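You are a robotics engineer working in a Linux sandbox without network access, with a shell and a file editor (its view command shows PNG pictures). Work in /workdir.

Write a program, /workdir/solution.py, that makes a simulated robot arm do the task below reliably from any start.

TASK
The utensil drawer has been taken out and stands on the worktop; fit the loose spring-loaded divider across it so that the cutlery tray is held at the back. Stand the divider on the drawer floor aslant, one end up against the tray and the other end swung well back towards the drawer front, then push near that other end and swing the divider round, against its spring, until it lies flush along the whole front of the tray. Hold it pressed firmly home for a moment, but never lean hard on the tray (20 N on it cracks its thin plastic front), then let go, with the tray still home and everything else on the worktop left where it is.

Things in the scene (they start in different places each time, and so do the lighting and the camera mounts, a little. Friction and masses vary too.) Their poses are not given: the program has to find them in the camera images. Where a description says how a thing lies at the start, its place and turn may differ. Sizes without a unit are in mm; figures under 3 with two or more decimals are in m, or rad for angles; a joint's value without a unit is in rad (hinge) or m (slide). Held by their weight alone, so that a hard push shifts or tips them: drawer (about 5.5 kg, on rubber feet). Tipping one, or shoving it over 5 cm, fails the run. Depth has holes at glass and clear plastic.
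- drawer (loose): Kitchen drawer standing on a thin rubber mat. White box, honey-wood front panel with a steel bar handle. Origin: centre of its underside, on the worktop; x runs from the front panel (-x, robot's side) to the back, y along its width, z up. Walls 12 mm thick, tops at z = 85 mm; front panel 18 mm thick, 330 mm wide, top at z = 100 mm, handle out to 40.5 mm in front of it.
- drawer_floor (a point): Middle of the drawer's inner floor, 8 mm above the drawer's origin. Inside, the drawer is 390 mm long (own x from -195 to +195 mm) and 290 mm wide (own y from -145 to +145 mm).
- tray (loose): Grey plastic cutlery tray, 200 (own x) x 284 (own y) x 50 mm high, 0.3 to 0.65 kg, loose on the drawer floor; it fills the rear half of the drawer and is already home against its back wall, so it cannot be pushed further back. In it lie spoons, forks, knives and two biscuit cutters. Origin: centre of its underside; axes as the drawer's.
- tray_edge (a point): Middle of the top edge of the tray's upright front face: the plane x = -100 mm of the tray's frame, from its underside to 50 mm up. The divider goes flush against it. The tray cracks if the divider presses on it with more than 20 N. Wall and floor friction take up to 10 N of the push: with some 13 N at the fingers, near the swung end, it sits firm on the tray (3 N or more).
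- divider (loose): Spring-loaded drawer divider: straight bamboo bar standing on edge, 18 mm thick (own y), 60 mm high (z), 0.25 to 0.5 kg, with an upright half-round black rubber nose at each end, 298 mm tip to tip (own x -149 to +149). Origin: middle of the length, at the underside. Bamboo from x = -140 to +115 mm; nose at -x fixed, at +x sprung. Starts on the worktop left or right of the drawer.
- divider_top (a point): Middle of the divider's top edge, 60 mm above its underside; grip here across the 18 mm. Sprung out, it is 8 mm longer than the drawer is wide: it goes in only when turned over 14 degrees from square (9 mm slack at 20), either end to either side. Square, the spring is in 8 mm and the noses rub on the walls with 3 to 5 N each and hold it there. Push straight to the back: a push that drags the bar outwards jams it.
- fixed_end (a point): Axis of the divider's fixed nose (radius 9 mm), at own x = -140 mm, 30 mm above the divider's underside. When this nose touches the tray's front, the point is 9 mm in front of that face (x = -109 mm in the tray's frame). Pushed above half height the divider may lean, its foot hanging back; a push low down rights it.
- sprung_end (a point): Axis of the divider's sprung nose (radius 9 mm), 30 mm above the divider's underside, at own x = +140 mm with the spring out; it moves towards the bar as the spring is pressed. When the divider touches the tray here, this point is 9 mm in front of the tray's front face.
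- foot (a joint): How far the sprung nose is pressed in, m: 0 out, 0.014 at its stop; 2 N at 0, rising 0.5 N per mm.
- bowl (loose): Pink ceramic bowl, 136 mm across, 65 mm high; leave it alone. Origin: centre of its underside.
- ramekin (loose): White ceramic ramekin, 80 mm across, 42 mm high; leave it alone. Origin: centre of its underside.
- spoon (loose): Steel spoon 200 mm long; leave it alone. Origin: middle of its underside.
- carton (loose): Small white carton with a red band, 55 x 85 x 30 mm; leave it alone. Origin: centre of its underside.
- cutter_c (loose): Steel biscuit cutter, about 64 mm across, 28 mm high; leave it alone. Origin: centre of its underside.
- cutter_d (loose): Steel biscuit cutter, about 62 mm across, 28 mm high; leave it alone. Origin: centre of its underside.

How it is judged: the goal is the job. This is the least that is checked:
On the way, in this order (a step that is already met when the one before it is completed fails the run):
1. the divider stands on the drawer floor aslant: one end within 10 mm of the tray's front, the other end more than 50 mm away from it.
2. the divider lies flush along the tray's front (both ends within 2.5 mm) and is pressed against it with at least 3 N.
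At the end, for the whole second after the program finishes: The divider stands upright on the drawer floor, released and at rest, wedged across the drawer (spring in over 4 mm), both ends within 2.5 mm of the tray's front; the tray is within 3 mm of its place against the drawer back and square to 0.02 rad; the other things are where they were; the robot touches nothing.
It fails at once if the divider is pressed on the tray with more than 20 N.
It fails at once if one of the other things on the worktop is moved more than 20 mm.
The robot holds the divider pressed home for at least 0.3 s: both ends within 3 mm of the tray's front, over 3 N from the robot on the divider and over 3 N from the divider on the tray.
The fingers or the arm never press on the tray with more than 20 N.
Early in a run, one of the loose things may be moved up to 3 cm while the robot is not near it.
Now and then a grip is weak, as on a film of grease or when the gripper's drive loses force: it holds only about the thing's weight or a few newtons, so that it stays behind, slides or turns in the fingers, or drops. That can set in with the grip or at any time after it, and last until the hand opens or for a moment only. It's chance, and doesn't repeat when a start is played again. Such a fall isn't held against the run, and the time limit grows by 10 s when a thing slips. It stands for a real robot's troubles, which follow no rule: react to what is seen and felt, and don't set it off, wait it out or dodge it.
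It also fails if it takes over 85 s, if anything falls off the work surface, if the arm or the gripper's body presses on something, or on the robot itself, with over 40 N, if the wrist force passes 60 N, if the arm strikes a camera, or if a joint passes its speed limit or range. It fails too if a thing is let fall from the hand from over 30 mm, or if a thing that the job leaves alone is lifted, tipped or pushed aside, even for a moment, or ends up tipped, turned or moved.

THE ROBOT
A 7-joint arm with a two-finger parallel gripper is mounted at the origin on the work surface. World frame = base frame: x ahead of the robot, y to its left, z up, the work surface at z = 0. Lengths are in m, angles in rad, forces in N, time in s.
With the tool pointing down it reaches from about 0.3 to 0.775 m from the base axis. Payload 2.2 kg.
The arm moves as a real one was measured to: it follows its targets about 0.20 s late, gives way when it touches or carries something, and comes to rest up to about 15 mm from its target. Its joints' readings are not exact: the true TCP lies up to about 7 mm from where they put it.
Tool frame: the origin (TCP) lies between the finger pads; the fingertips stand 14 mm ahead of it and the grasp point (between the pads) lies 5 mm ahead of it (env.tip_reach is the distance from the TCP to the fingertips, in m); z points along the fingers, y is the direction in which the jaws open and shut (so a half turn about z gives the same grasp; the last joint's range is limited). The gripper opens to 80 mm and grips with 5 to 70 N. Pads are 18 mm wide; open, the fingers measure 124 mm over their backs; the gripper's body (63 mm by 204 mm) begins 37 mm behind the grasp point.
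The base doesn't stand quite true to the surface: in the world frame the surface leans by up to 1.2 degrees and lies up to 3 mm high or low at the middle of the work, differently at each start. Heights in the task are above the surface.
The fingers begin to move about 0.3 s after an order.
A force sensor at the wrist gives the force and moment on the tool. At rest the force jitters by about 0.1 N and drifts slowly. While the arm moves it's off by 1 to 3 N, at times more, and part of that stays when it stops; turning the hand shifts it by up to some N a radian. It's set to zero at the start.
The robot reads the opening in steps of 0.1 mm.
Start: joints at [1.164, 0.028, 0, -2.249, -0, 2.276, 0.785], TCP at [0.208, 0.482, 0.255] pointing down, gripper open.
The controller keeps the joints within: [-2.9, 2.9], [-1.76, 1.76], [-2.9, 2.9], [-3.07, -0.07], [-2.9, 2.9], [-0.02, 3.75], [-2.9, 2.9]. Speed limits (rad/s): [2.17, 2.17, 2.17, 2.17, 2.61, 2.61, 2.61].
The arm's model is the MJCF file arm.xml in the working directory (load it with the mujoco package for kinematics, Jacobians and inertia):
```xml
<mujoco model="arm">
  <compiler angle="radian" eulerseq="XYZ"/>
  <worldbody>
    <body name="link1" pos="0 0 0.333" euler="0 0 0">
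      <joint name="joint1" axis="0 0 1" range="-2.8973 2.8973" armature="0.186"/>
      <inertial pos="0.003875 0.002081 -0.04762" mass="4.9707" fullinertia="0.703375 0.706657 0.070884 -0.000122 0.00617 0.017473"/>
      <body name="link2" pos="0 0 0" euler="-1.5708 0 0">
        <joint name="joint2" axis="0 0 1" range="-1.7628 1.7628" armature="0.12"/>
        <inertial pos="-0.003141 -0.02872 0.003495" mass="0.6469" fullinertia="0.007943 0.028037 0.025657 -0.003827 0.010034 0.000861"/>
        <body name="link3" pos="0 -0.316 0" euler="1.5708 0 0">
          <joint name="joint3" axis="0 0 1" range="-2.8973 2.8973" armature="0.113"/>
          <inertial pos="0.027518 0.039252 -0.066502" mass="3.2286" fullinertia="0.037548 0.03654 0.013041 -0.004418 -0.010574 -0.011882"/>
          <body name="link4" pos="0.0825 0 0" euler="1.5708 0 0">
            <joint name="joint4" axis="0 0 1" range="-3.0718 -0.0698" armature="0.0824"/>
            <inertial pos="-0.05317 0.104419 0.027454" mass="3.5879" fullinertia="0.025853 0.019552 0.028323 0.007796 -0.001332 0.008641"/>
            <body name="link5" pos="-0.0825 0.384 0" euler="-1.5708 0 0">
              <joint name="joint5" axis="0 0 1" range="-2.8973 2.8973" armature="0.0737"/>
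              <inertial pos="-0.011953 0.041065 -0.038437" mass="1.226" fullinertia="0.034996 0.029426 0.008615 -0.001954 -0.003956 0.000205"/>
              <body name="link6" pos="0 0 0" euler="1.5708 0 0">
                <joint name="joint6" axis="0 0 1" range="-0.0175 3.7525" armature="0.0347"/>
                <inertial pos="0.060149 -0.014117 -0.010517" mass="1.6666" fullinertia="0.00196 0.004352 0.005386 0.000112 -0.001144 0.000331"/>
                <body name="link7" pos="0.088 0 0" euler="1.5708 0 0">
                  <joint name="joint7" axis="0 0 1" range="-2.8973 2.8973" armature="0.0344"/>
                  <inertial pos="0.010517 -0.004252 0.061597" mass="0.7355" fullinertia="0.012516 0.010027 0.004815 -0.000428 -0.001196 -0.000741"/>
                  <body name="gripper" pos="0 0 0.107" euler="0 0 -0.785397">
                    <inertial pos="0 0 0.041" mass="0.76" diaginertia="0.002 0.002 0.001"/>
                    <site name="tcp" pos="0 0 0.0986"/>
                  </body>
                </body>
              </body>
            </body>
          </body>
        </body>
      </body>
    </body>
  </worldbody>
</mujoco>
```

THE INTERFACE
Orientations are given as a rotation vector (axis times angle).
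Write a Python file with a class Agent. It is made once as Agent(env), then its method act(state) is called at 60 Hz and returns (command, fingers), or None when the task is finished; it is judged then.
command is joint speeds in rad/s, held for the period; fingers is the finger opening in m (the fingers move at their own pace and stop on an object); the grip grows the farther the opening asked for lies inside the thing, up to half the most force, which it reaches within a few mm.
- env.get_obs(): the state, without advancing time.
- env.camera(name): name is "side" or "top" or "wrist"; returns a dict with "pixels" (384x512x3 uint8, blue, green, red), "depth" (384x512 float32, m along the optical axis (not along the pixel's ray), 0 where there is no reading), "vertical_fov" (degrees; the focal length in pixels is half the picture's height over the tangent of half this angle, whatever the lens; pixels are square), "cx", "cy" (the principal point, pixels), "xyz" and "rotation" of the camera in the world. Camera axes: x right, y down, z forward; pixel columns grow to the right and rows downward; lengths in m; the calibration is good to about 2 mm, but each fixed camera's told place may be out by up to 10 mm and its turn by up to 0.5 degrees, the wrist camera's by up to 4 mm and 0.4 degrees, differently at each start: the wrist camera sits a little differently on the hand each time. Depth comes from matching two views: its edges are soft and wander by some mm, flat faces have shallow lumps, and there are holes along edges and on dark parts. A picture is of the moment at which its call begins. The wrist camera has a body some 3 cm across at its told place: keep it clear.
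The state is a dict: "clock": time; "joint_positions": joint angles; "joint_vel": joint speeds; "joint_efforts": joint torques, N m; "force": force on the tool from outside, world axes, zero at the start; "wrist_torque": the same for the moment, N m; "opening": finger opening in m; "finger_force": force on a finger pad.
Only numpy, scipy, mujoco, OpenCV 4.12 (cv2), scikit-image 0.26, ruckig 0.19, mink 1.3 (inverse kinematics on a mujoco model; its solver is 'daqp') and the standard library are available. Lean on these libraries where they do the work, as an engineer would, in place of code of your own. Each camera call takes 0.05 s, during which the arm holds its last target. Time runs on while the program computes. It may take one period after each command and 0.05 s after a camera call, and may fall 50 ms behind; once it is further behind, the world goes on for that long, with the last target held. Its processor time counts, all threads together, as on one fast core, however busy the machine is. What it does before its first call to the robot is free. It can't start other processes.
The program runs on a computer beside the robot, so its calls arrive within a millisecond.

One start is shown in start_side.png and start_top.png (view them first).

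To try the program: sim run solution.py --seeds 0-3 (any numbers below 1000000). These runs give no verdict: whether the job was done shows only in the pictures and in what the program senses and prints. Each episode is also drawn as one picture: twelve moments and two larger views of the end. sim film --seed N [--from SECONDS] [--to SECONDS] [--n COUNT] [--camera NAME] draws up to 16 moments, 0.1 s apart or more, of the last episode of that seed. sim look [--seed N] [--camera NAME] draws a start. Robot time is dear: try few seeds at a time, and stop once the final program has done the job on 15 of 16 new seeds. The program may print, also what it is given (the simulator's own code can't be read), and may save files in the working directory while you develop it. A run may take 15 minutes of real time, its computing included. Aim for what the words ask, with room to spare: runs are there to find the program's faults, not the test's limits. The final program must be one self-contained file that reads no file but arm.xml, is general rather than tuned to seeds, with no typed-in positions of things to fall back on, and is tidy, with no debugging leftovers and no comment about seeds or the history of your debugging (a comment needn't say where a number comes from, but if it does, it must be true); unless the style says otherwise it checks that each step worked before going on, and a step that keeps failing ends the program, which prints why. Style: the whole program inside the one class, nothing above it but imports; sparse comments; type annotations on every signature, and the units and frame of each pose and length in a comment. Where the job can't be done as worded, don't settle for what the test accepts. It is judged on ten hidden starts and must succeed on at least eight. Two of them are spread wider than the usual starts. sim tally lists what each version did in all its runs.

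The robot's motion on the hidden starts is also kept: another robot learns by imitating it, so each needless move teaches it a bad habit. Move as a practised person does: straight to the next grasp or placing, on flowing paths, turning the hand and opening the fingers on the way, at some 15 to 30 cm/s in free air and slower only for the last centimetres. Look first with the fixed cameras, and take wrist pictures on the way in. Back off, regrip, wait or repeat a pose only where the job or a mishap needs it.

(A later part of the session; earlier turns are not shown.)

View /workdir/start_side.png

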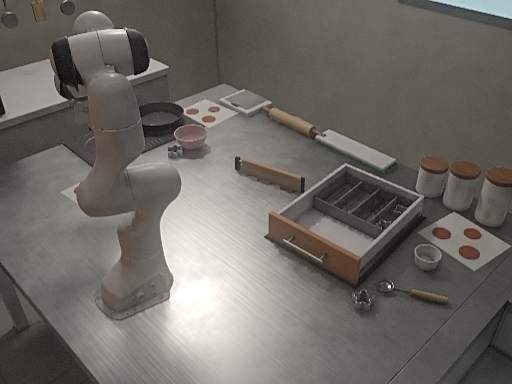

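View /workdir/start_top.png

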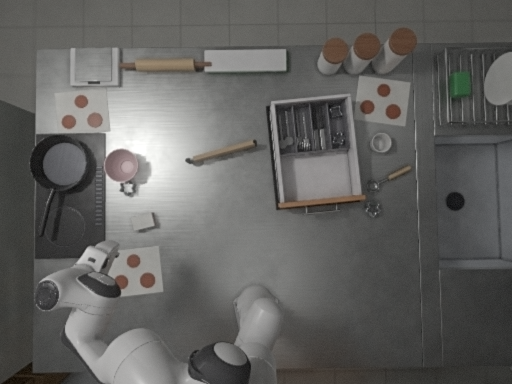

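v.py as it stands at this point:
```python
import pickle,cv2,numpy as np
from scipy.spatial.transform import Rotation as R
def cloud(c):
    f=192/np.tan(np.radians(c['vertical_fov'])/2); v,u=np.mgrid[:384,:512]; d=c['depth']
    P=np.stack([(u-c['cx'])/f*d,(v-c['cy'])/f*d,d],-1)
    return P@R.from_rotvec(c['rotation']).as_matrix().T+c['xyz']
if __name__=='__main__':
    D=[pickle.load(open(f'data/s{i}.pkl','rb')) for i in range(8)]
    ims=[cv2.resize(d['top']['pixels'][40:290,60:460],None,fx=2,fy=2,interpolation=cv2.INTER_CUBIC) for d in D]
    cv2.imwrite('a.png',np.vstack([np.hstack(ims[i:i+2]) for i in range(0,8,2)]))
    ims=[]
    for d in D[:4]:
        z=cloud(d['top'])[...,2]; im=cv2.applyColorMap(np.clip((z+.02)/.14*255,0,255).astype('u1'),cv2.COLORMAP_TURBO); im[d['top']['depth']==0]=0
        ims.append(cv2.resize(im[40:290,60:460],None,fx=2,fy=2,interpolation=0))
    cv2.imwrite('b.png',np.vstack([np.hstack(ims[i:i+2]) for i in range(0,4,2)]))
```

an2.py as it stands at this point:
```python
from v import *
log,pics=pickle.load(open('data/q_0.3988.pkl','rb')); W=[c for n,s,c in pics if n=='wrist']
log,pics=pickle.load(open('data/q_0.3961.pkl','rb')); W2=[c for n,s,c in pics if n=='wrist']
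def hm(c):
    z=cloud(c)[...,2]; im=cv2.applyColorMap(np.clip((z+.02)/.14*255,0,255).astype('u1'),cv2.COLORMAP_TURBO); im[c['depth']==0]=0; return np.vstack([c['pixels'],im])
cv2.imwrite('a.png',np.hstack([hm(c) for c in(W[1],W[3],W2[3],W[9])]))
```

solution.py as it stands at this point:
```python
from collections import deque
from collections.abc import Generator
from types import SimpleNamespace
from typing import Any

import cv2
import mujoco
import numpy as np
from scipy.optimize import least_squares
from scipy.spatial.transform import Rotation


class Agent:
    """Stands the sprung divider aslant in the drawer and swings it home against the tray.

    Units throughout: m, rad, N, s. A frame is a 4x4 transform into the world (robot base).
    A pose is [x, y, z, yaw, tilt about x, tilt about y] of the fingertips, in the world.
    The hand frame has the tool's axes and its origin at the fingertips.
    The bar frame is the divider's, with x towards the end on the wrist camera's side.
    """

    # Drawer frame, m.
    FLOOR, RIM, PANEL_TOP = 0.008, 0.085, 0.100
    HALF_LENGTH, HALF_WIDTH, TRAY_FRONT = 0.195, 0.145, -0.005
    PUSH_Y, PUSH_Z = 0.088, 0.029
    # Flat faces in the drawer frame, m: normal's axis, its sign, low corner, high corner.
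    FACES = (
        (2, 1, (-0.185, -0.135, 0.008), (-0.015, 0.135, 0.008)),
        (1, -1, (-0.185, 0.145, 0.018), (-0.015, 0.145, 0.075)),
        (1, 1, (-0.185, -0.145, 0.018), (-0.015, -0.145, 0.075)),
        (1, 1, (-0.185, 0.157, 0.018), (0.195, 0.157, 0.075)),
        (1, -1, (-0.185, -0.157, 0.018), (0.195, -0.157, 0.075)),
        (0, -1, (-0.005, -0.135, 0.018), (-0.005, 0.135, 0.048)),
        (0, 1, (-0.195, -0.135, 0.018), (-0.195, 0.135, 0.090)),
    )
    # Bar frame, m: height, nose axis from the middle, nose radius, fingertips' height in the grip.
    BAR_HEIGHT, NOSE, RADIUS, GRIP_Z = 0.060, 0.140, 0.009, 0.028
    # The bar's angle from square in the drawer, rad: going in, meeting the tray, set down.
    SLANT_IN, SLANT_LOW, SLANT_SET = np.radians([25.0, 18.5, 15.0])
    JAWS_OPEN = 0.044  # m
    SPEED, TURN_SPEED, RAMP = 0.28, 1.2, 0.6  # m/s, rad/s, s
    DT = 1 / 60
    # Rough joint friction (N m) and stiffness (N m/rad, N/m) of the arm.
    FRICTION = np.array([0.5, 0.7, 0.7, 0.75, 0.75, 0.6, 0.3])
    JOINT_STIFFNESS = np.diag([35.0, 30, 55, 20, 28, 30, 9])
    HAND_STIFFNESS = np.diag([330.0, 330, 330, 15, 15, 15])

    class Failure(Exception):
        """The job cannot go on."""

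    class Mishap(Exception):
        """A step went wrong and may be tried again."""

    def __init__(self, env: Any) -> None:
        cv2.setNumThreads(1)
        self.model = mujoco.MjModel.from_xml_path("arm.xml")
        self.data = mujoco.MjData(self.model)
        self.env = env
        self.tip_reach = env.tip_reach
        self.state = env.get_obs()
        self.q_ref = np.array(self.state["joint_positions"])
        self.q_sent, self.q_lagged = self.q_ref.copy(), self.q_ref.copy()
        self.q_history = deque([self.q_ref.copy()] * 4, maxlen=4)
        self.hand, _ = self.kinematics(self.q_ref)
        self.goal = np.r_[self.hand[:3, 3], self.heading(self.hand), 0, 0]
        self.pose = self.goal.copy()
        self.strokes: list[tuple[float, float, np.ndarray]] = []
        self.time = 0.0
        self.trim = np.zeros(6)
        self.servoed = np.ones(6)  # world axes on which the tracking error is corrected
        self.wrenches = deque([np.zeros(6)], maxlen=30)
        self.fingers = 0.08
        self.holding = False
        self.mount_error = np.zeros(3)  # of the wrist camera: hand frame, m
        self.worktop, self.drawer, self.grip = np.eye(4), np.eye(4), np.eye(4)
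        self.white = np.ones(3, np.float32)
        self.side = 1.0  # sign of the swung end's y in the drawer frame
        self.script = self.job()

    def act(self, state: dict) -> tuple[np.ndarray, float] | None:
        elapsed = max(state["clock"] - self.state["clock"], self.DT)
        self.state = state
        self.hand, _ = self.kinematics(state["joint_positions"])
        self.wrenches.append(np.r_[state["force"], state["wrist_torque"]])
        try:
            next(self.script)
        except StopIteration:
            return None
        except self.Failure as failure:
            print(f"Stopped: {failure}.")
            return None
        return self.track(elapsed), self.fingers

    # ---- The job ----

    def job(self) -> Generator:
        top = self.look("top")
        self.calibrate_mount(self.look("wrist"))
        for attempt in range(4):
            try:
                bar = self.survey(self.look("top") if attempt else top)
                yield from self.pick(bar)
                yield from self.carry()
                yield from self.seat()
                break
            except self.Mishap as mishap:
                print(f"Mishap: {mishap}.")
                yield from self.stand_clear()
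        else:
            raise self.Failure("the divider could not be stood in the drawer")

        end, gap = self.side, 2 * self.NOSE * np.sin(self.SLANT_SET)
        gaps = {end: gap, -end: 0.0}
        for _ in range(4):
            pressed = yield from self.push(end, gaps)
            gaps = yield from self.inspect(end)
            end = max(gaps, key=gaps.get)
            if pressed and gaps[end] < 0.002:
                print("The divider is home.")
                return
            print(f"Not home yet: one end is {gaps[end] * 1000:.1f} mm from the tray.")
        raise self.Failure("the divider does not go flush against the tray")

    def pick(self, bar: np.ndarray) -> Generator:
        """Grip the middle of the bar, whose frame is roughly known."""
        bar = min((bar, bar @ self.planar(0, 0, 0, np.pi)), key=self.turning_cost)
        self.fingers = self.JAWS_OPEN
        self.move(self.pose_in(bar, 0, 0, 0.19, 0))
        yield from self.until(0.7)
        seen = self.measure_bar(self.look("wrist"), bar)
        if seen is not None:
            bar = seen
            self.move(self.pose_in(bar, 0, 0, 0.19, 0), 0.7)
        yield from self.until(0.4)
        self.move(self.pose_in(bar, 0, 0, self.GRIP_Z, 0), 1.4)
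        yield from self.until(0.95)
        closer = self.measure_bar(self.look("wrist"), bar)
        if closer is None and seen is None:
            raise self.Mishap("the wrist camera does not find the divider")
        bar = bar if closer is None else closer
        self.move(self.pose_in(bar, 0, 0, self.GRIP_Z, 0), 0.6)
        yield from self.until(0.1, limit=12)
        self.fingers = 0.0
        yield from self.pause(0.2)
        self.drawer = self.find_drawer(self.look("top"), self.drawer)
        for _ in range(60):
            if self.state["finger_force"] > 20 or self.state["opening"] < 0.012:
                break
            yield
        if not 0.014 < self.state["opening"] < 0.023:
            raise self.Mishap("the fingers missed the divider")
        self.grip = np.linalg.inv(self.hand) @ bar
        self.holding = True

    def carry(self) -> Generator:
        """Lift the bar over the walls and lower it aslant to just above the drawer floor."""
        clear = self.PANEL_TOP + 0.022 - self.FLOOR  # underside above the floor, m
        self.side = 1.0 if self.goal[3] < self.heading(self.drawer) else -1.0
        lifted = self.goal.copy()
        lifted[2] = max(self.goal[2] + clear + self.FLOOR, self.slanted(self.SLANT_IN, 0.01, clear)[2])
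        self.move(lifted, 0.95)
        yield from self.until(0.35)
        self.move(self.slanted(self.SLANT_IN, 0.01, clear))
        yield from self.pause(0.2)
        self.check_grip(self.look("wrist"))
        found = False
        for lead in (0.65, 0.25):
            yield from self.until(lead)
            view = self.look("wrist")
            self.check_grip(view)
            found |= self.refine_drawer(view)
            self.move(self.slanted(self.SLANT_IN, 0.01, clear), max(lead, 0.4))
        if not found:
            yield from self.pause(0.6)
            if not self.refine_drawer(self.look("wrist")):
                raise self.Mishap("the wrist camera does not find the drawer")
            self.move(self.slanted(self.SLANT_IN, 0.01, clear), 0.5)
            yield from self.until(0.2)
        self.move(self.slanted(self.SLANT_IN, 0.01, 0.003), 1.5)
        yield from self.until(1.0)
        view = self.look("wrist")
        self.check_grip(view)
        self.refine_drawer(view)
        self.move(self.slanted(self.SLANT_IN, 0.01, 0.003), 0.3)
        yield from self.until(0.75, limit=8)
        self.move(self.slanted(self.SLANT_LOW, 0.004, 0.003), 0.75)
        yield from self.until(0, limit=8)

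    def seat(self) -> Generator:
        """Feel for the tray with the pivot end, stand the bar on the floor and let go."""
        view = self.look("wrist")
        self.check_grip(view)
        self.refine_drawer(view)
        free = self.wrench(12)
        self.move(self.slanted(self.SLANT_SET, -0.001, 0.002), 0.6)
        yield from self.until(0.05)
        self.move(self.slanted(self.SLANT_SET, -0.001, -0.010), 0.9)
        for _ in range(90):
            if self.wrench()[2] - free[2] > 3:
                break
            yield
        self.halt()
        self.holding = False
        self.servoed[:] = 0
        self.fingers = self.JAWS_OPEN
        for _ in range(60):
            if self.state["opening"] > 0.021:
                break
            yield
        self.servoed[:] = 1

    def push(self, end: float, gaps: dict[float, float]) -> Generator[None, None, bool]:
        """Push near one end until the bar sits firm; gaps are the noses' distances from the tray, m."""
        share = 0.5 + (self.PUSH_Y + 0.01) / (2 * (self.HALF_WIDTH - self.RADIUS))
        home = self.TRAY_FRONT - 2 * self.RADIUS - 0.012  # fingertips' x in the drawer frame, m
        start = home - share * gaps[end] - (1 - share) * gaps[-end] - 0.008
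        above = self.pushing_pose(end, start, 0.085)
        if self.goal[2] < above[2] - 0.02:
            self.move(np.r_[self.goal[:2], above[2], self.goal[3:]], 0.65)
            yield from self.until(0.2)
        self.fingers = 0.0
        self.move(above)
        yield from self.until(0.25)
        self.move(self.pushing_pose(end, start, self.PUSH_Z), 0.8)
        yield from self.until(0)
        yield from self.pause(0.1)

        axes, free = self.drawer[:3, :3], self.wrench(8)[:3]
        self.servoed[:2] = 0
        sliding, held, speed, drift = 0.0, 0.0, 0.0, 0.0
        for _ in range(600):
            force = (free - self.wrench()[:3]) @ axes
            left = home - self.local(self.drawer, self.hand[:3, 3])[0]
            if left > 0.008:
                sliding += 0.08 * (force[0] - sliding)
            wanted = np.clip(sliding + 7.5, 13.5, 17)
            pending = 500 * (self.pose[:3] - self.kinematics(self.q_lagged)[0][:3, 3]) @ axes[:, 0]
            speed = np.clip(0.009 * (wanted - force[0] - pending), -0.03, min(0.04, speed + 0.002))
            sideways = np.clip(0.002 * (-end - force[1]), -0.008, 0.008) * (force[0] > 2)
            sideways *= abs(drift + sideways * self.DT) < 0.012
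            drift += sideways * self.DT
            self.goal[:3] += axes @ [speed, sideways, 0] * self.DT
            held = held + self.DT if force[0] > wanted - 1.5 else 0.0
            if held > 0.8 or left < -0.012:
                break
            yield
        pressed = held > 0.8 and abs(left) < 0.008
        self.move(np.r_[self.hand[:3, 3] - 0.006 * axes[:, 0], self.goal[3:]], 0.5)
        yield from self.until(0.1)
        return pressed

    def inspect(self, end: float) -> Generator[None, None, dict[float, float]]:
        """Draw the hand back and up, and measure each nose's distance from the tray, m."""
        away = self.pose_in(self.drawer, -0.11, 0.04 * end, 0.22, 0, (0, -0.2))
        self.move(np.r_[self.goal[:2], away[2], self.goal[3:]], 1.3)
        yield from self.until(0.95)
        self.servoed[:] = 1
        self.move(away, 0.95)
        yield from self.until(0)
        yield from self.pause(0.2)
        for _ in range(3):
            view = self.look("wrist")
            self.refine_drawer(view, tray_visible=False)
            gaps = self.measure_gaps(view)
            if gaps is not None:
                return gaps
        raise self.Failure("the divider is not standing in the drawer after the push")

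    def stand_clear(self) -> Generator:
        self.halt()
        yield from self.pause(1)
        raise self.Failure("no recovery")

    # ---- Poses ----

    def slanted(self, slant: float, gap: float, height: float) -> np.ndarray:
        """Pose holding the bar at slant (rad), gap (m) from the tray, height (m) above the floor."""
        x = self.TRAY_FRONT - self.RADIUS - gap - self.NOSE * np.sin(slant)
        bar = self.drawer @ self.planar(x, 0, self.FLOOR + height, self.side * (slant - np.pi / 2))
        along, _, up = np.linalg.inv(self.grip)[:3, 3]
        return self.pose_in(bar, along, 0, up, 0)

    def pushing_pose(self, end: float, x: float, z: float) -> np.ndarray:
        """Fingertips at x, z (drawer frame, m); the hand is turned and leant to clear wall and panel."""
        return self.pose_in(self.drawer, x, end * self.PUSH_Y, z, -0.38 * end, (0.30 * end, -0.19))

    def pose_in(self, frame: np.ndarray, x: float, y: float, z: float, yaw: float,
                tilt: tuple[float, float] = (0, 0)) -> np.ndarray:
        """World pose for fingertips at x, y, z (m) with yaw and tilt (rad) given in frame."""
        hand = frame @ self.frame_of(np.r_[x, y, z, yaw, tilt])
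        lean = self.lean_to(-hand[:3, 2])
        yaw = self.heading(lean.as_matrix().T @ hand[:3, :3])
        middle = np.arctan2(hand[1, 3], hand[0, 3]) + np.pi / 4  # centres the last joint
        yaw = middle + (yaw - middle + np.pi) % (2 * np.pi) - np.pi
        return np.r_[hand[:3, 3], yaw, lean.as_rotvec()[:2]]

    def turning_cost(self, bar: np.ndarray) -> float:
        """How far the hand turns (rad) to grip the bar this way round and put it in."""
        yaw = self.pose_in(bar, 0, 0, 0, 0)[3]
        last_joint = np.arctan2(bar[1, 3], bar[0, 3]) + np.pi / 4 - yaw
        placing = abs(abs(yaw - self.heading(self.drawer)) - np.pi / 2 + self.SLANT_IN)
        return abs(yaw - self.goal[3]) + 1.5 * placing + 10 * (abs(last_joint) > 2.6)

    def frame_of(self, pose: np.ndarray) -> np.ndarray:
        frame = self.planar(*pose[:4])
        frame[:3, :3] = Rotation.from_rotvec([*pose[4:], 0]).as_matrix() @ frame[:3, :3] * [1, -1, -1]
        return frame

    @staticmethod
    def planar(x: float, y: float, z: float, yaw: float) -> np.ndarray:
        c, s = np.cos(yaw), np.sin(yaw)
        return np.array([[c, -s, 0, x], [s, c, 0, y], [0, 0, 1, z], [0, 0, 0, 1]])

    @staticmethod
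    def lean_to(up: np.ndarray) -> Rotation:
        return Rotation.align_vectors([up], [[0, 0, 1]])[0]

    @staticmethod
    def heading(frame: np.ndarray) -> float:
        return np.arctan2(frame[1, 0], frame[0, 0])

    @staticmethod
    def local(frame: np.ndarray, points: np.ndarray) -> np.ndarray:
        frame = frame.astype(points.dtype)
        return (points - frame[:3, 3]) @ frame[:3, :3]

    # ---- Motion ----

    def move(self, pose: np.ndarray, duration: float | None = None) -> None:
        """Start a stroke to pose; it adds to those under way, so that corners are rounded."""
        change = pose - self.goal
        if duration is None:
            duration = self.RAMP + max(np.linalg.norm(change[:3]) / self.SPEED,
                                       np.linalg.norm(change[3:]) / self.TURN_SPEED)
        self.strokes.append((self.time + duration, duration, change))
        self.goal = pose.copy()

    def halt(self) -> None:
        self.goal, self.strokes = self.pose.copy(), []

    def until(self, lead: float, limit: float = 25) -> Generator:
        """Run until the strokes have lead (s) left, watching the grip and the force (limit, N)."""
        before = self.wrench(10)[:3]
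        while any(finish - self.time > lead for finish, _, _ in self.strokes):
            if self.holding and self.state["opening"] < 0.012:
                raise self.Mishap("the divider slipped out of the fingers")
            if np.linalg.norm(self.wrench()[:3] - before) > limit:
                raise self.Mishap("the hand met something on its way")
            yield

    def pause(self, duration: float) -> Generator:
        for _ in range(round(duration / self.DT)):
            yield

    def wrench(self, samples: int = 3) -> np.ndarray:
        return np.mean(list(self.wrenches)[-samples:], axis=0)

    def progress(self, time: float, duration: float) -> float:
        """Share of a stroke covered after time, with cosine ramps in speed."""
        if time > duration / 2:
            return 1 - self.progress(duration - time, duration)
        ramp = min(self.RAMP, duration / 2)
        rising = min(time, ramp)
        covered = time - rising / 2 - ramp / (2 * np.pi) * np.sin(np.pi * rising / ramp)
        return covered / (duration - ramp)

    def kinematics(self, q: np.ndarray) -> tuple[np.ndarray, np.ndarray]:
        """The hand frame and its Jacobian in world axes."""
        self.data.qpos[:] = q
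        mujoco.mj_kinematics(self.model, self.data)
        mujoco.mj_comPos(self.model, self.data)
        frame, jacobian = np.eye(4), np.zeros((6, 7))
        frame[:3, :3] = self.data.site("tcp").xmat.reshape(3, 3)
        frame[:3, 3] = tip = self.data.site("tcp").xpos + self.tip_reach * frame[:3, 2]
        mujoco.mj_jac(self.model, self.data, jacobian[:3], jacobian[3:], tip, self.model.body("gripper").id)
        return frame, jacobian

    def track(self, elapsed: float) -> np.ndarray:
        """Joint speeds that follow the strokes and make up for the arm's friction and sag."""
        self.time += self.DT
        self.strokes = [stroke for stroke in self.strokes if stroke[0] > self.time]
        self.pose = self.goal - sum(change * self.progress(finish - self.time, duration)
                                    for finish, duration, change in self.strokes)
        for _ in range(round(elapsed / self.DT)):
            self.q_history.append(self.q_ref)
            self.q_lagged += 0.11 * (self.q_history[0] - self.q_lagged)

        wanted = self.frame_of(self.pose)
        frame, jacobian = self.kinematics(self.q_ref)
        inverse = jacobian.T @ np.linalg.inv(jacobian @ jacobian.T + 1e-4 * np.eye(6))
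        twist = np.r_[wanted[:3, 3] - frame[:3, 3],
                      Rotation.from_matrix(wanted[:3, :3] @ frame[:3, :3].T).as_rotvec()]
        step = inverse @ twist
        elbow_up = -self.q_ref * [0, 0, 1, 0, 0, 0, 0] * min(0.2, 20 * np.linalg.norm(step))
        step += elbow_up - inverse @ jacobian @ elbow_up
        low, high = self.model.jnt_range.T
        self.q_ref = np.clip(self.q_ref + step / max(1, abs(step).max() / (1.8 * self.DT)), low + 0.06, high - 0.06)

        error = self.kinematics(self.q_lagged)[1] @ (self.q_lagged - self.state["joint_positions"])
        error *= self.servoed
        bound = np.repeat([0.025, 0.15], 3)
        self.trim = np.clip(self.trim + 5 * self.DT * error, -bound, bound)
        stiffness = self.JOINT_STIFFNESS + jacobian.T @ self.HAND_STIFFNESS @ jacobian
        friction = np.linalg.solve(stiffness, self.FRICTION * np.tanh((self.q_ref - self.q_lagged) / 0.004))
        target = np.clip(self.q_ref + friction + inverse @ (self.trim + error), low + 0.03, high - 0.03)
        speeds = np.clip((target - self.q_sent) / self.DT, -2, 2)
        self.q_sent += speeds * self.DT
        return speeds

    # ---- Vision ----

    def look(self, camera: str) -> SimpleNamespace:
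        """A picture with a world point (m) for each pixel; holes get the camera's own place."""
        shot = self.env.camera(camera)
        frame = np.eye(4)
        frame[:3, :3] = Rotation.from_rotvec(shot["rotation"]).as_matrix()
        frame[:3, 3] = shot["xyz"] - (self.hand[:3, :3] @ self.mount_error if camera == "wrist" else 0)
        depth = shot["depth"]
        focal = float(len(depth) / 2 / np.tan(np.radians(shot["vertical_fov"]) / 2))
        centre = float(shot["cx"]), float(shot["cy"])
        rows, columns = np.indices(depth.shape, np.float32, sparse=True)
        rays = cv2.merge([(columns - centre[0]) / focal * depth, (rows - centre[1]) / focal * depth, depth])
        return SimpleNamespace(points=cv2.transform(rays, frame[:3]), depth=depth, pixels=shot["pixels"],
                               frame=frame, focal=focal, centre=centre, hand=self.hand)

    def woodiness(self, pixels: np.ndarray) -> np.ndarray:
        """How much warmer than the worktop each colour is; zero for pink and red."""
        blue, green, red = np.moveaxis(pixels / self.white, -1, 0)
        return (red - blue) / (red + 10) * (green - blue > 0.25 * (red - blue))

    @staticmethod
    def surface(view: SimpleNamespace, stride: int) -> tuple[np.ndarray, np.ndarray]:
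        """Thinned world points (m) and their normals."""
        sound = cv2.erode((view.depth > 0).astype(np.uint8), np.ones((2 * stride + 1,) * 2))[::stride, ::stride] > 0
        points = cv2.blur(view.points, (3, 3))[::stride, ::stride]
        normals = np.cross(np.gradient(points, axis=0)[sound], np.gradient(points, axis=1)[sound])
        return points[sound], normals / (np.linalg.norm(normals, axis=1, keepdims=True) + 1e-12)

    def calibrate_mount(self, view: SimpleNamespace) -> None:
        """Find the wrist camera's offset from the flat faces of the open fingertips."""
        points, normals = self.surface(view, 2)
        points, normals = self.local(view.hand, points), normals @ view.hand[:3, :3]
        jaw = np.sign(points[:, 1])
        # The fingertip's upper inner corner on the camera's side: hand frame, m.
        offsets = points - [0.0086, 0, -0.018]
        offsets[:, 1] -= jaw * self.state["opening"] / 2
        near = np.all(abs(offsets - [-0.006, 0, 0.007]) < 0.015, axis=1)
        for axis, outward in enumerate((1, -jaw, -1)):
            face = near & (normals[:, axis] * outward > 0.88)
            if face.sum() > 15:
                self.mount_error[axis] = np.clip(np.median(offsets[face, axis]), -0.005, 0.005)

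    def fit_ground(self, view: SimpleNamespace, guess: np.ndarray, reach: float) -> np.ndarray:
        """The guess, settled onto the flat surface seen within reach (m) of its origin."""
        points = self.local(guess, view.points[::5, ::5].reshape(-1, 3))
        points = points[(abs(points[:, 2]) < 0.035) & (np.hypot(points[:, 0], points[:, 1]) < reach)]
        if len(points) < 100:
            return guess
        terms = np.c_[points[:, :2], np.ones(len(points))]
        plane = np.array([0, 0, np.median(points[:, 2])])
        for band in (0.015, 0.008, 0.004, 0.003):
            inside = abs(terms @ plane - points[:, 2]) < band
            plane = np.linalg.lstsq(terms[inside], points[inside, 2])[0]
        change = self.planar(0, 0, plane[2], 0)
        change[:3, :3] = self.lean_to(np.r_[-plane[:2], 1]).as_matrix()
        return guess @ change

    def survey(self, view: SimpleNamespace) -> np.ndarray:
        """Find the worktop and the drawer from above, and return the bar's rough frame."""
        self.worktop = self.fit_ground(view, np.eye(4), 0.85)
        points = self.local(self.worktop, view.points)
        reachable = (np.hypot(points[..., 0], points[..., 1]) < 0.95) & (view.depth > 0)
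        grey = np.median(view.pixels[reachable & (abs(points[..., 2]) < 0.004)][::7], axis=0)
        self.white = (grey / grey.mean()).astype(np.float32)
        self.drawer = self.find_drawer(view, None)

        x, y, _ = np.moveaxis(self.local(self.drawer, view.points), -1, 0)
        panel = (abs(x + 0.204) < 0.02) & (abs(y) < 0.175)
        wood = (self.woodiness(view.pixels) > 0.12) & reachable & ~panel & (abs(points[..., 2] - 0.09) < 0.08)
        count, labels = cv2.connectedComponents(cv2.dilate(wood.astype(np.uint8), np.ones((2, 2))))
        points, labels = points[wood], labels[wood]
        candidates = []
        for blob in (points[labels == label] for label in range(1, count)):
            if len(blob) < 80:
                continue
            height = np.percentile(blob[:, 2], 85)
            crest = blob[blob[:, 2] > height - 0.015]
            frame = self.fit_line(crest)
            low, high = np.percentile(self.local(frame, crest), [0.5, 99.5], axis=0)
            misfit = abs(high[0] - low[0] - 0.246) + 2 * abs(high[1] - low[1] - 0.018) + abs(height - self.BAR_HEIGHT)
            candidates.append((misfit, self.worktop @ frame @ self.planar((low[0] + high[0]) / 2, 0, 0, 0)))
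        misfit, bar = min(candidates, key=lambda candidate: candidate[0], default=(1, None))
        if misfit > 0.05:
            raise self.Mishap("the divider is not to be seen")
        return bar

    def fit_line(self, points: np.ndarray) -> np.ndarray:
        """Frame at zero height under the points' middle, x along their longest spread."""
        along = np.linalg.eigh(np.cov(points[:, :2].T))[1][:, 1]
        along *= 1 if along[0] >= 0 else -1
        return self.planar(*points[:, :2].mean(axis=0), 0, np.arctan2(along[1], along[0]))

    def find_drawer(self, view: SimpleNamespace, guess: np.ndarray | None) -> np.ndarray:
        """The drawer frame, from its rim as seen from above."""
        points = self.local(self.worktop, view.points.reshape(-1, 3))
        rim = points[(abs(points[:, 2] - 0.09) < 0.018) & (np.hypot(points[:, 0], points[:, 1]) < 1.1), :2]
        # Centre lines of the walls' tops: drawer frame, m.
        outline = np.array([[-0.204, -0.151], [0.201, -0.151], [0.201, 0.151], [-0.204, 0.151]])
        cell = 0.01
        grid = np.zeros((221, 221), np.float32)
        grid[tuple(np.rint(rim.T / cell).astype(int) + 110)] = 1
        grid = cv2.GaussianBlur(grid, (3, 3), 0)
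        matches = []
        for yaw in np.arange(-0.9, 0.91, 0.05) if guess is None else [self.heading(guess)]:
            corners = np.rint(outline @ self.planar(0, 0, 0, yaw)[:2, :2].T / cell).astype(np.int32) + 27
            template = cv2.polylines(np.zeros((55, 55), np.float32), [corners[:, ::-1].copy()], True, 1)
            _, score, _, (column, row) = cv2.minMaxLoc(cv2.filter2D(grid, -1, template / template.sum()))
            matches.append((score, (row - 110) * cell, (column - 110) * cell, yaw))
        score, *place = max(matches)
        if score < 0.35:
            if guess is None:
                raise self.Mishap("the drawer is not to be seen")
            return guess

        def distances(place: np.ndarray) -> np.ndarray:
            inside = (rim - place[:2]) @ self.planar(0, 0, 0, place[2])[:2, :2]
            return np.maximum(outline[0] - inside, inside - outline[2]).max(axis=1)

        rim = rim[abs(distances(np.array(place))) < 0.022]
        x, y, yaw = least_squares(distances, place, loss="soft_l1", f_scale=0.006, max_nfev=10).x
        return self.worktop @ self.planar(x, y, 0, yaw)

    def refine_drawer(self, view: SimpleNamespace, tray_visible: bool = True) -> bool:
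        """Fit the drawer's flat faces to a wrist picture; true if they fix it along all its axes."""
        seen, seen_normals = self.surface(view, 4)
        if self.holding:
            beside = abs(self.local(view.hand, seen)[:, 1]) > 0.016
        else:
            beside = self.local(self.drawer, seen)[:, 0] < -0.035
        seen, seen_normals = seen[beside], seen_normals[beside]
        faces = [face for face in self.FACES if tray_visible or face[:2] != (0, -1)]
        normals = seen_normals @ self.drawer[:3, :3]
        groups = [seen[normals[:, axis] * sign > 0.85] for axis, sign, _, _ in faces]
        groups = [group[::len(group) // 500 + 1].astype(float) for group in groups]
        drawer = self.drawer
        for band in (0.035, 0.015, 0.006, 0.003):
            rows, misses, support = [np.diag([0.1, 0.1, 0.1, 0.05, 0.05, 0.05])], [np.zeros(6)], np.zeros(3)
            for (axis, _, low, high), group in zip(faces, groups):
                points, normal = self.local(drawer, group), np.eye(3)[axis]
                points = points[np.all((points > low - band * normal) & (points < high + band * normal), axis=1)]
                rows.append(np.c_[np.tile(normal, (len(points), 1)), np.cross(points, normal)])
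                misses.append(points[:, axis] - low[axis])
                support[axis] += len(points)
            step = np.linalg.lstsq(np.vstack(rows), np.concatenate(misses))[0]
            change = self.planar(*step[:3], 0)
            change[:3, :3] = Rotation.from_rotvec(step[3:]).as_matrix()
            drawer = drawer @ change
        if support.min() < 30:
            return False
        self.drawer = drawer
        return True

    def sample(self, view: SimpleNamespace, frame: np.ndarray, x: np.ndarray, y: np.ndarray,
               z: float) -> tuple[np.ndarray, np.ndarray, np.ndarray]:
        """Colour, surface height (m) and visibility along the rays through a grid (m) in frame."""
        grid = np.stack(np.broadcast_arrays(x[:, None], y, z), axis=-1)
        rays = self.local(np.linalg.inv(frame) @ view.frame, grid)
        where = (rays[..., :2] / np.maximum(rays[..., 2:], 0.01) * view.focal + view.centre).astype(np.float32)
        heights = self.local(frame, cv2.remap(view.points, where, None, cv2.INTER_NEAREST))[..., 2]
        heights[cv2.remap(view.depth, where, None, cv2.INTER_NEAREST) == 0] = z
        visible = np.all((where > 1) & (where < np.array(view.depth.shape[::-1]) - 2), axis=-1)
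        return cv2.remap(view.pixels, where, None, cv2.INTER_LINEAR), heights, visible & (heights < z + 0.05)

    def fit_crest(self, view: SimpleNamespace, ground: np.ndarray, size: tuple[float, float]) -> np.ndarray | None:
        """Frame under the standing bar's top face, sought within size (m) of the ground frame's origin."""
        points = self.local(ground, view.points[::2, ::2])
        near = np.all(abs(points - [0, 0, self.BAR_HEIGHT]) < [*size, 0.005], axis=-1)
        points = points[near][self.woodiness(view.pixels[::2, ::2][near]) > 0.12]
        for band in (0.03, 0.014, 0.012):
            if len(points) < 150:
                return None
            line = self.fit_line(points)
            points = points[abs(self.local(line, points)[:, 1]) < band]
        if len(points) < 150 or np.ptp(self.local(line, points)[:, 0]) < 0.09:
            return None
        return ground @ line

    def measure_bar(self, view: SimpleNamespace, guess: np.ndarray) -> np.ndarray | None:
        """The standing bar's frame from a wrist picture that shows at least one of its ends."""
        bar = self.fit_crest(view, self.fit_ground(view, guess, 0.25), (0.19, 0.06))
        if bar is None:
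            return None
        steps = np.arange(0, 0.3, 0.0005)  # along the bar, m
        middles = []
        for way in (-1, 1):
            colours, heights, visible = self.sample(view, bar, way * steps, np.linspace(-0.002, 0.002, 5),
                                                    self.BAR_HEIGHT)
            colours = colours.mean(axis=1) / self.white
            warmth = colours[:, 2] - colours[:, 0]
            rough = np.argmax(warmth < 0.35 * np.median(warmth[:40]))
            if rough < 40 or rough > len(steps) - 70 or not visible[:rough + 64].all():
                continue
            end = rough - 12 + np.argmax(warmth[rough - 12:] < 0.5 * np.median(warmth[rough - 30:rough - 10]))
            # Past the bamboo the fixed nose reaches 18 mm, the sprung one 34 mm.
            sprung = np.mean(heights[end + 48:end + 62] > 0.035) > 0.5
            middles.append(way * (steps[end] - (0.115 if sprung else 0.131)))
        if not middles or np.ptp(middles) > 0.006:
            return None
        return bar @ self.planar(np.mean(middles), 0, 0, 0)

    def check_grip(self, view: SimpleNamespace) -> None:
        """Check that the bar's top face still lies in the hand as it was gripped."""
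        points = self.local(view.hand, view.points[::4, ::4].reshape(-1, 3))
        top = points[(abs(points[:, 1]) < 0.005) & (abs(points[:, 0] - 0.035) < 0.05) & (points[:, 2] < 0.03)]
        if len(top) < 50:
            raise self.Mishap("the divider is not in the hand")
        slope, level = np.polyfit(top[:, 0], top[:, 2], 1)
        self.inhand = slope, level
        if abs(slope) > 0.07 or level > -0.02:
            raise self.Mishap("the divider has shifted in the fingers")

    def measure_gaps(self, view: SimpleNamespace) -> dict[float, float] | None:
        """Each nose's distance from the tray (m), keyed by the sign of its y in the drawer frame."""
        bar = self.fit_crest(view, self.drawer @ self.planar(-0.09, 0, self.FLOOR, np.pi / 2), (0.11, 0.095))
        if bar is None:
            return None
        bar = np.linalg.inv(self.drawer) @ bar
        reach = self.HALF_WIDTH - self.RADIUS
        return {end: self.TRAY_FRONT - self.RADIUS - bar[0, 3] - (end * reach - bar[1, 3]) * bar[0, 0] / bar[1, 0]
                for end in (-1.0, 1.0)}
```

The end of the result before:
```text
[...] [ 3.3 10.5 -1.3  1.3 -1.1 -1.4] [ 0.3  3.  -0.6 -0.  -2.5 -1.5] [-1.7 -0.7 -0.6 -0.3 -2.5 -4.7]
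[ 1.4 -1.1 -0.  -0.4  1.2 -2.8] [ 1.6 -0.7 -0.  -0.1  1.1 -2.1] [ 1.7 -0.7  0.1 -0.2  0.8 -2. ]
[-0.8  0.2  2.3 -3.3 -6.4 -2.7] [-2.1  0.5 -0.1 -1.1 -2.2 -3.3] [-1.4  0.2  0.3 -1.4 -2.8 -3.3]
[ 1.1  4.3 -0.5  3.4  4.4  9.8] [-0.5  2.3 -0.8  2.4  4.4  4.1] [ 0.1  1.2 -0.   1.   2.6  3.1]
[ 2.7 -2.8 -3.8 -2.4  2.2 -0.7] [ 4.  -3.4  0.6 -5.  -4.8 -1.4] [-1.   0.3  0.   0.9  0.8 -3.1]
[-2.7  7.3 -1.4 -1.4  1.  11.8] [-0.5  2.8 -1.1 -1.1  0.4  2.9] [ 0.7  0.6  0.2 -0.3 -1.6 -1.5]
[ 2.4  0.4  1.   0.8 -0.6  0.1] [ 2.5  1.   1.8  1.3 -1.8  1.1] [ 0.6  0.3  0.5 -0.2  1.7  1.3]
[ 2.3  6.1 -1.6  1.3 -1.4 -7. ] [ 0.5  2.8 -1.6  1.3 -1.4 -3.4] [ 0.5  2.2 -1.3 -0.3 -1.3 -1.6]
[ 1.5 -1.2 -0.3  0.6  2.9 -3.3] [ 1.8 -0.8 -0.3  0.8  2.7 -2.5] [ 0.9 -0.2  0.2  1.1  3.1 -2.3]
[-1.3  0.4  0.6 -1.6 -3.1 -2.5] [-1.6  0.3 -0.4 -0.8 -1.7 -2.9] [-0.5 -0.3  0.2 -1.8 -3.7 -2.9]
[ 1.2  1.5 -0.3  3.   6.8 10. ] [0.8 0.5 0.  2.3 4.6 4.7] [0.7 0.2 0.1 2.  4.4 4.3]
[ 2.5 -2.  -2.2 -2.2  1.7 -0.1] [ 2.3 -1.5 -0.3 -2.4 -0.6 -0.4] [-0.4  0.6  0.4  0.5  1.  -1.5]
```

```bash
cd /workdir; cat > an2.py <<'E'
from v import *
o=[]
for n in('0.3988','0.3961'):
    log,pics=pickle.load(open(f'data/q_{n}.pkl','rb')); W=[c['pixels'] for n,s,c in pics if n=='top']
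    o.append(cv2.resize(np.hstack([W[0][110:250,150:350],W[1][110:250,150:350],cv2.addWeighted(W[0],.5,W[1],.5,0)[110:250,150:350]]),None,fx=3,fy=3))
cv2.imwrite('a.png',np.vstack(o))
E
python an2.py; sim film --seed 1 --from 2.0 --to 4.4 --n 12 --camera side
```

View /workdir/a.png

```text
picture: /workdir/pics/part_0_1.png
```

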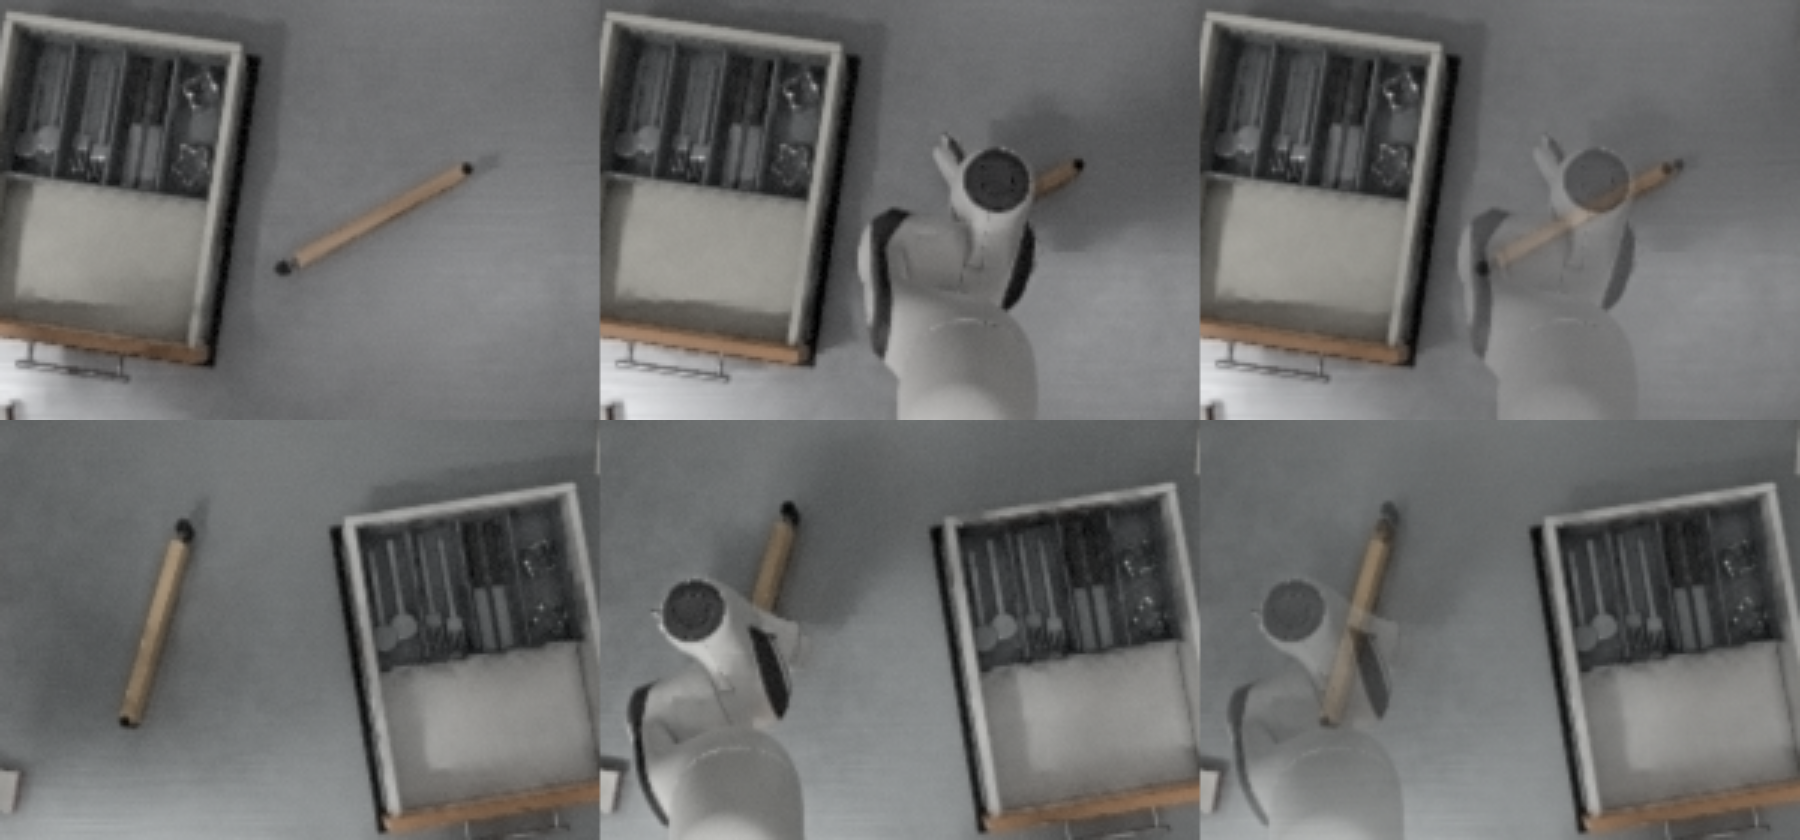

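```bash
cd /workdir; cat > ed.py <<'E'
def rep(a,b,f='solution.py'):
    s=open(f).read(); assert s.count(a)==1,(s.count(a),a); open(f,'w').write(s.replace(a,b))
def between(a,b,new,f='solution.py'):
    s=open(f).read(); i=s.index(a); j=s.index(b,i); open(f,'w').write(s[:i]+new+s[j:])
E
python - <<'E'
from ed import *
between("    # Rough joint friction","    class Failure",'''    # The arm's rough joint friction, and the stiffness and damping of its servo (SI units).
    FRICTION = np.array([0.5, 0.7, 0.7, 0.75, 0.75, 0.6, 0.3])
    JOINT_STIFFNESS, HAND_STIFFNESS = np.diag([32, 30, 55, 18, 26, 32, 8.5]), np.diag([310] * 3 + [14] * 3)
    JOINT_DAMPING, HAND_DAMPING = np.diag([5, 7.5, 7, 3.5, 2.8, 3.8, 1.1]), np.diag([27] * 3 + [1.8] * 3)

''')
rep("        self.q_history = deque([self.q_ref.copy()] * 4, maxlen=4)\n","        self.q_smooth, self.q_rate = deque([self.q_ref] * 6, maxlen=6), np.zeros(7)\n")
between("        for _ in range(round(elapsed","        wanted = self.frame_of","")
between("        error = self.kinematics(self.q_lagged)","        speeds = np.clip",'''        # The arm is led along a smoothed copy of the reference, which it reaches after its own delay.
        for _ in range(round(elapsed / self.DT)):
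            acceleration = 200 * (self.q_ref - self.q_smooth[-1]) - 26 * self.q_rate
            self.q_rate += acceleration * self.DT
            self.q_smooth.append(self.q_smooth[-1] + self.q_rate * self.DT)
        self.q_lagged = self.q_smooth[0]
        _, jacobian = self.kinematics(self.q_lagged)
        mujoco.mj_forward(self.model, self.data)
        torque = np.zeros(7)
        mujoco.mj_mulM(self.model, self.data, torque, acceleration)
        torque += (self.JOINT_DAMPING + jacobian.T @ self.HAND_DAMPING @ jacobian) @ self.q_rate
        torque += self.FRICTION * np.tanh(self.q_rate / 0.015)
        lead = np.linalg.solve(self.JOINT_STIFFNESS + jacobian.T @ self.HAND_STIFFNESS @ jacobian, torque)
        error = self.servoed * (jacobian @ (self.q_lagged - self.state["joint_positions"]))
        bound = np.repeat([0.025, 0.15], 3)
        self.trim = np.clip(self.trim + 5 * self.DT * error, -bound, bound)
        target = np.clip(self.q_smooth[-1] + lead + inverse @ (self.trim + error), low + 0.03, high - 0.03)
''')
between("        self.move(self.pose_in(bar, 0, 0, 0.19, 0))","        self.fingers = 0.0",'''        # Coming in along the bar keeps one of its ends in the wrist camera's view.
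        self.move(self.pose_in(bar, -0.07, 0, 0.17, 0))
        yield from self.until(0.6)
        seen = self.measure_bar(self.look("wrist"), bar)
        bar = bar if seen is None else seen
        self.move(self.pose_in(bar, -0.07, 0, 0.10, 0), 0.8)
        yield from self.until(0.15)
        seen = self.measure_bar(self.look("wrist"), bar)
        if seen is None:
            self.move(self.pose_in(bar, -0.09, 0, 0.16, 0))
            yield from self.until(0)
            seen = self.measure_bar(self.look("wrist"), bar)
        if seen is None:
            raise self.Mishap("the wrist camera does not find the divider")
        aside, bar = abs(self.local(seen, self.hand[:3, 3])[1]), seen
        self.move(self.pose_in(bar, 0, 0, 0.085, 0), 0.7)
        yield from self.until(0.7 if aside < 0.012 else 0.5)
        self.move(self.pose_in(bar, 0, 0, self.GRIP_Z, 0), 0.95)
        yield from self.until(0.15, limit=12)
''')
E
OMP_NUM_THREADS=1 python off.py | tail -14
cat > dbg_tail.py <<'E'

import pickle, time as _t
_Base = Agent
np.set_printoptions(suppress=True, precision=1, linewidth=200)
def _fs(F): return None if F is None else f"{F[:3,3]*1e3} {np.round(Rotation.from_matrix(F[:3,:3]).as_euler('zyx',degrees=True),2).tolist()}"
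class _Env:
    def __init__(s,e,a): s.e=e; s.a=a; s.tip_reach=e.tip_reach; s.get_obs=e.get_obs
    def camera(s,n):
        c=s.e.camera(n); s.a.pics.append((n,s.a.state,c,s.a.drawer,s.a.ph)); return c
class Agent(_Base):
    def __init__(s,env):
        s.pics=[]; s.log=[]; s.ph=''; super().__init__(_Env(env,s))
    def P(s,*a): print(f"{s.state['clock']:.2f}",*a)
    def act(s,st):
        r=super().act(st); g=s.script.gi_yieldfrom; s.ph=g.gi_code.co_name if g else ''
        s.log.append(dict(st=st,ph=s.ph,pose=s.pose.copy(),hand=s.hand,drawer=s.drawer,grip=s.grip,trim=s.trim.copy(),q=s.q_sent.copy(),lag=s.q_lagged))
        if r is None:
            n=f'data/r_{s.pics[0][2]["xyz"][0]:.4f}.pkl'; print(n); pickle.dump((s.log,s.pics),open(n,'wb'))
        return r
    def measure_bar(s,*a):
        r=super().measure_bar(*a); s.P('bar',_fs(r),'tipz',round(s.hand[2,3],3)); return r
    def refine_drawer(s,*a,**k):
        r=super().refine_drawer(*a,**k); s.P('drawer',r,_fs(s.drawer),np.array(getattr(s,'inhand',[0]))*1e3); return r
    def measure_gaps(s,*a):
        r=super().measure_gaps(*a); s.P('gaps',s.side,r and {k:round(float(v)*1e3,1) for k,v in r.items()}); return r
E
cat > show.py <<'E'
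import pickle,sys,numpy as np
from scipy.spatial.transform import Rotation as R
np.set_printoptions(suppress=True,precision=1,linewidth=220,floatmode='fixed',sign=' ')
log,pics=pickle.load(open(f'data/r_{sys.argv[1]}.pkl','rb')); t0,t1=map(float,sys.argv[2:4])
for l in log[::int(sys.argv[4])]:
    s=l['st']
    if not t0<=s['clock']<=t1: continue
    D=l['drawer']; Di=np.linalg.inv(D); H=Di@l['hand']; B=H@l['grip']; A=D[:3,:3]
    x=f"piv {(B@[.14,0,0,1])[:3]*1e3} sw {(B@[-.14,0,0,1])[:3]*1e3}" if l['ph'] in('carry','seat') else f"trim {l['trim']*1e3}"
    print(f"{s['clock']:5.2f} {l['ph']:6}",'ref',(Di@np.r_[l['pose'][:3],1])[:3]*1e3,'tip',H[:3,3]*1e3,'F',s['force']@A,'M',(s['wrist_torque']@A*100).round().astype(int),round(s['opening']*1e3,1),round(s['finger_force']),x)
E
cat solution.py dbg_tail.py > dbg.py; sim run dbg.py --seeds 0-1
```

```text
[-1.1  0.6  0.3 -1.  -2.7  3.9] [-1.1  0.5  0.3 -1.  -2.7  3.7] [-0.9 -0.1  0.3 -1.  -2.7  2.7]
[-0.5 -0.4 -0.1  0.   1.3 -0.7] [-0.6 -0.  -0.1  0.   1.3 -0. ] [-0.6 -0.  -0.1  0.   1.3 -0. ]
[ 0.1  1.6 -0.9  3.5 -2.3 -3.5] [-0.2  1.  -0.9  2.8 -1.9 -2.2] [-0.3  0.8 -0.8  1.1 -1.4  0.3]
[-0.7 -0.1 -0.1  0.1  1.7 -2.5] [-0.5  0.3 -0.1  0.4  1.6 -1.7] [-0.4  0.4 -0.1  0.4  1.5 -1.5]
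[-0.2 -0.3 -0.8 -1.4 -1.8 -1.6] [-0.2 -0.4 -0.8 -1.5 -1.9 -1.6] [-0.2 -0.4 -0.8 -1.5 -1.9 -1.6]
[ 0.8  0.9 -0.1  0.8  1.9  3.3] [ 0.6  0.6 -0.   0.7  2.   2.6] [ 0.5  0.5 -0.   0.7  1.9  2.3]
[-0.9 -0.6  0.4 -0.1  0.6 -1.4] [-0.9 -0.6  0.3  0.   0.8 -1.3] [-0.8 -0.5  0.2  0.1  0.7 -1.1]
[-0.8 -0.4  1.2 -1.2 -3.4  3.9] [-0.6 -1.3  0.7 -1.6 -2.6  2.5] [-0.7 -1.2  0.7 -1.4 -2.5  2.3]
[-1.1 -0.8  1.5 -0.7  2.8 -1.8] [-1.5 -0.5  1.1 -1.   3.5 -1. ] [-1.2 -0.3  1.2 -0.5  2.1 -1. ]
[ 0.5  0.7 -0.2 -1.6 -2.  -4.1] [ 0.3  0.4 -0.2 -1.5 -2.  -3.3] [ 0.3  0.4 -0.2 -1.5 -2.  -3.3]
[-0.9 -0.   1.5  1.2  1.8 -3.2] [-0.7  0.4  1.4  1.3  1.9 -2.1] [-0.6  0.5  1.4  1.3  2.  -1.9]
[ 0.2 -0.2 -2.1 -1.9 -1.7 -0.6] [ 0.4 -0.3 -1.5 -2.3 -2.2 -0.6] [ 0.4 -0.4 -0.1 -1.6 -0.7 -0.7]
[-0.1 -0.8  0.5  1.3  3.3  3. ] [-0.2 -0.8  0.5  1.3  3.2  2.6] [ 0.  -0.6  0.5  1.3  3.2  3.2]
[-0.8 -0.2  3.1  1.1  0.4 -1. ] [-1.3  1.1  1.   3.1  3.2  0.5] [-1.   0.9  1.2  1.8  1.3  0.8]
seed 0: ran (20.7 s, 0.05 s of it while the program computed)
  peaks (forces smoothed over 0.04 s; joint_speed as a share of its limit): {'wrist_N': 16.12, 'joint_speed': 0.7}
  printed:
    2.82 bar [ 516.1 -100.5    5.4] [118.34, -0.71, 0.15] tipz 0.185
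    3.53 bar None tipz 0.126
    4.42 bar [ 517.8 -122.2    3.3] [118.26, -0.65, -0.21] tipz 0.162
    7.95 drawer True [562.5 260.4   9.7] [-7.88, -0.7, 0.61] [ -1.6 -32.9]
    8.42 drawer False [562.5 260.4   9.7] [-7.88, -0.7, 0.61] [  0.1 -32.9]
    8.97 drawer True [563.  262.3   9.7] [-8.0, -0.61, 1.1] [ -0.1 -32.9]
    10.02 drawer False [563.  262.3   9.7] [-8.0, -0.61, 1.1] [ -0.7 -32.9]
    19.35 drawer True [562.8 266.2  11.6] [-7.76, -0.83, 1.36] [ -0.7 -32.9]
    19.35 gaps -1.0 {-1.0: 0.5, 1.0: 0.6}
    The divider is home.
    data/r_0.3988.pkl
seed 1: ran (19.17 s)
  peaks (forces smoothed over 0.04 s; joint_speed as a share of its limit): {'wrist_N': 15.33, 'joint_speed': 0.69}
  printed:
    1.38 bar [550.4 214.4   1.7] [-14.87, 0.19, 0.56] tipz 0.194
    2.10 bar [548.1 208.2   1.8] [-16.09, -0.01, 0.34] tipz 0.121
    5.87 drawer True [ 499.9 -236.6    3.4] [9.58, 0.03, -0.29] [ -4.1 -32.6]
    6.33 drawer True [ 495.7 -241.8    3.7] [8.03, 0.03, -0.53] [ -3.5 -32.6]
    6.90 drawer True [ 494.9 -242.3    3.5] [8.28, 0.01, -0.67] [ -3.2 -32.6]
    7.97 drawer False [ 494.9 -242.3    3.5] [8.28, 0.01, -0.67] [ -6.5 -32.4]
    17.82 drawer True [ 494.4 -244.8    3.9] [8.09, 0.4, -0.87] [ -6.5 -32.4]
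    17.82 gaps 1.0 {-1.0: -0.0, 1.0: -0.4}
    The divider is home.
    data/r_0.3961.pkl
seed 0 drawn, picture: /workdir/pics/film_12_0.png
seed 1 drawn, picture: /workdir/pics/film_12_1.png
2 run
```

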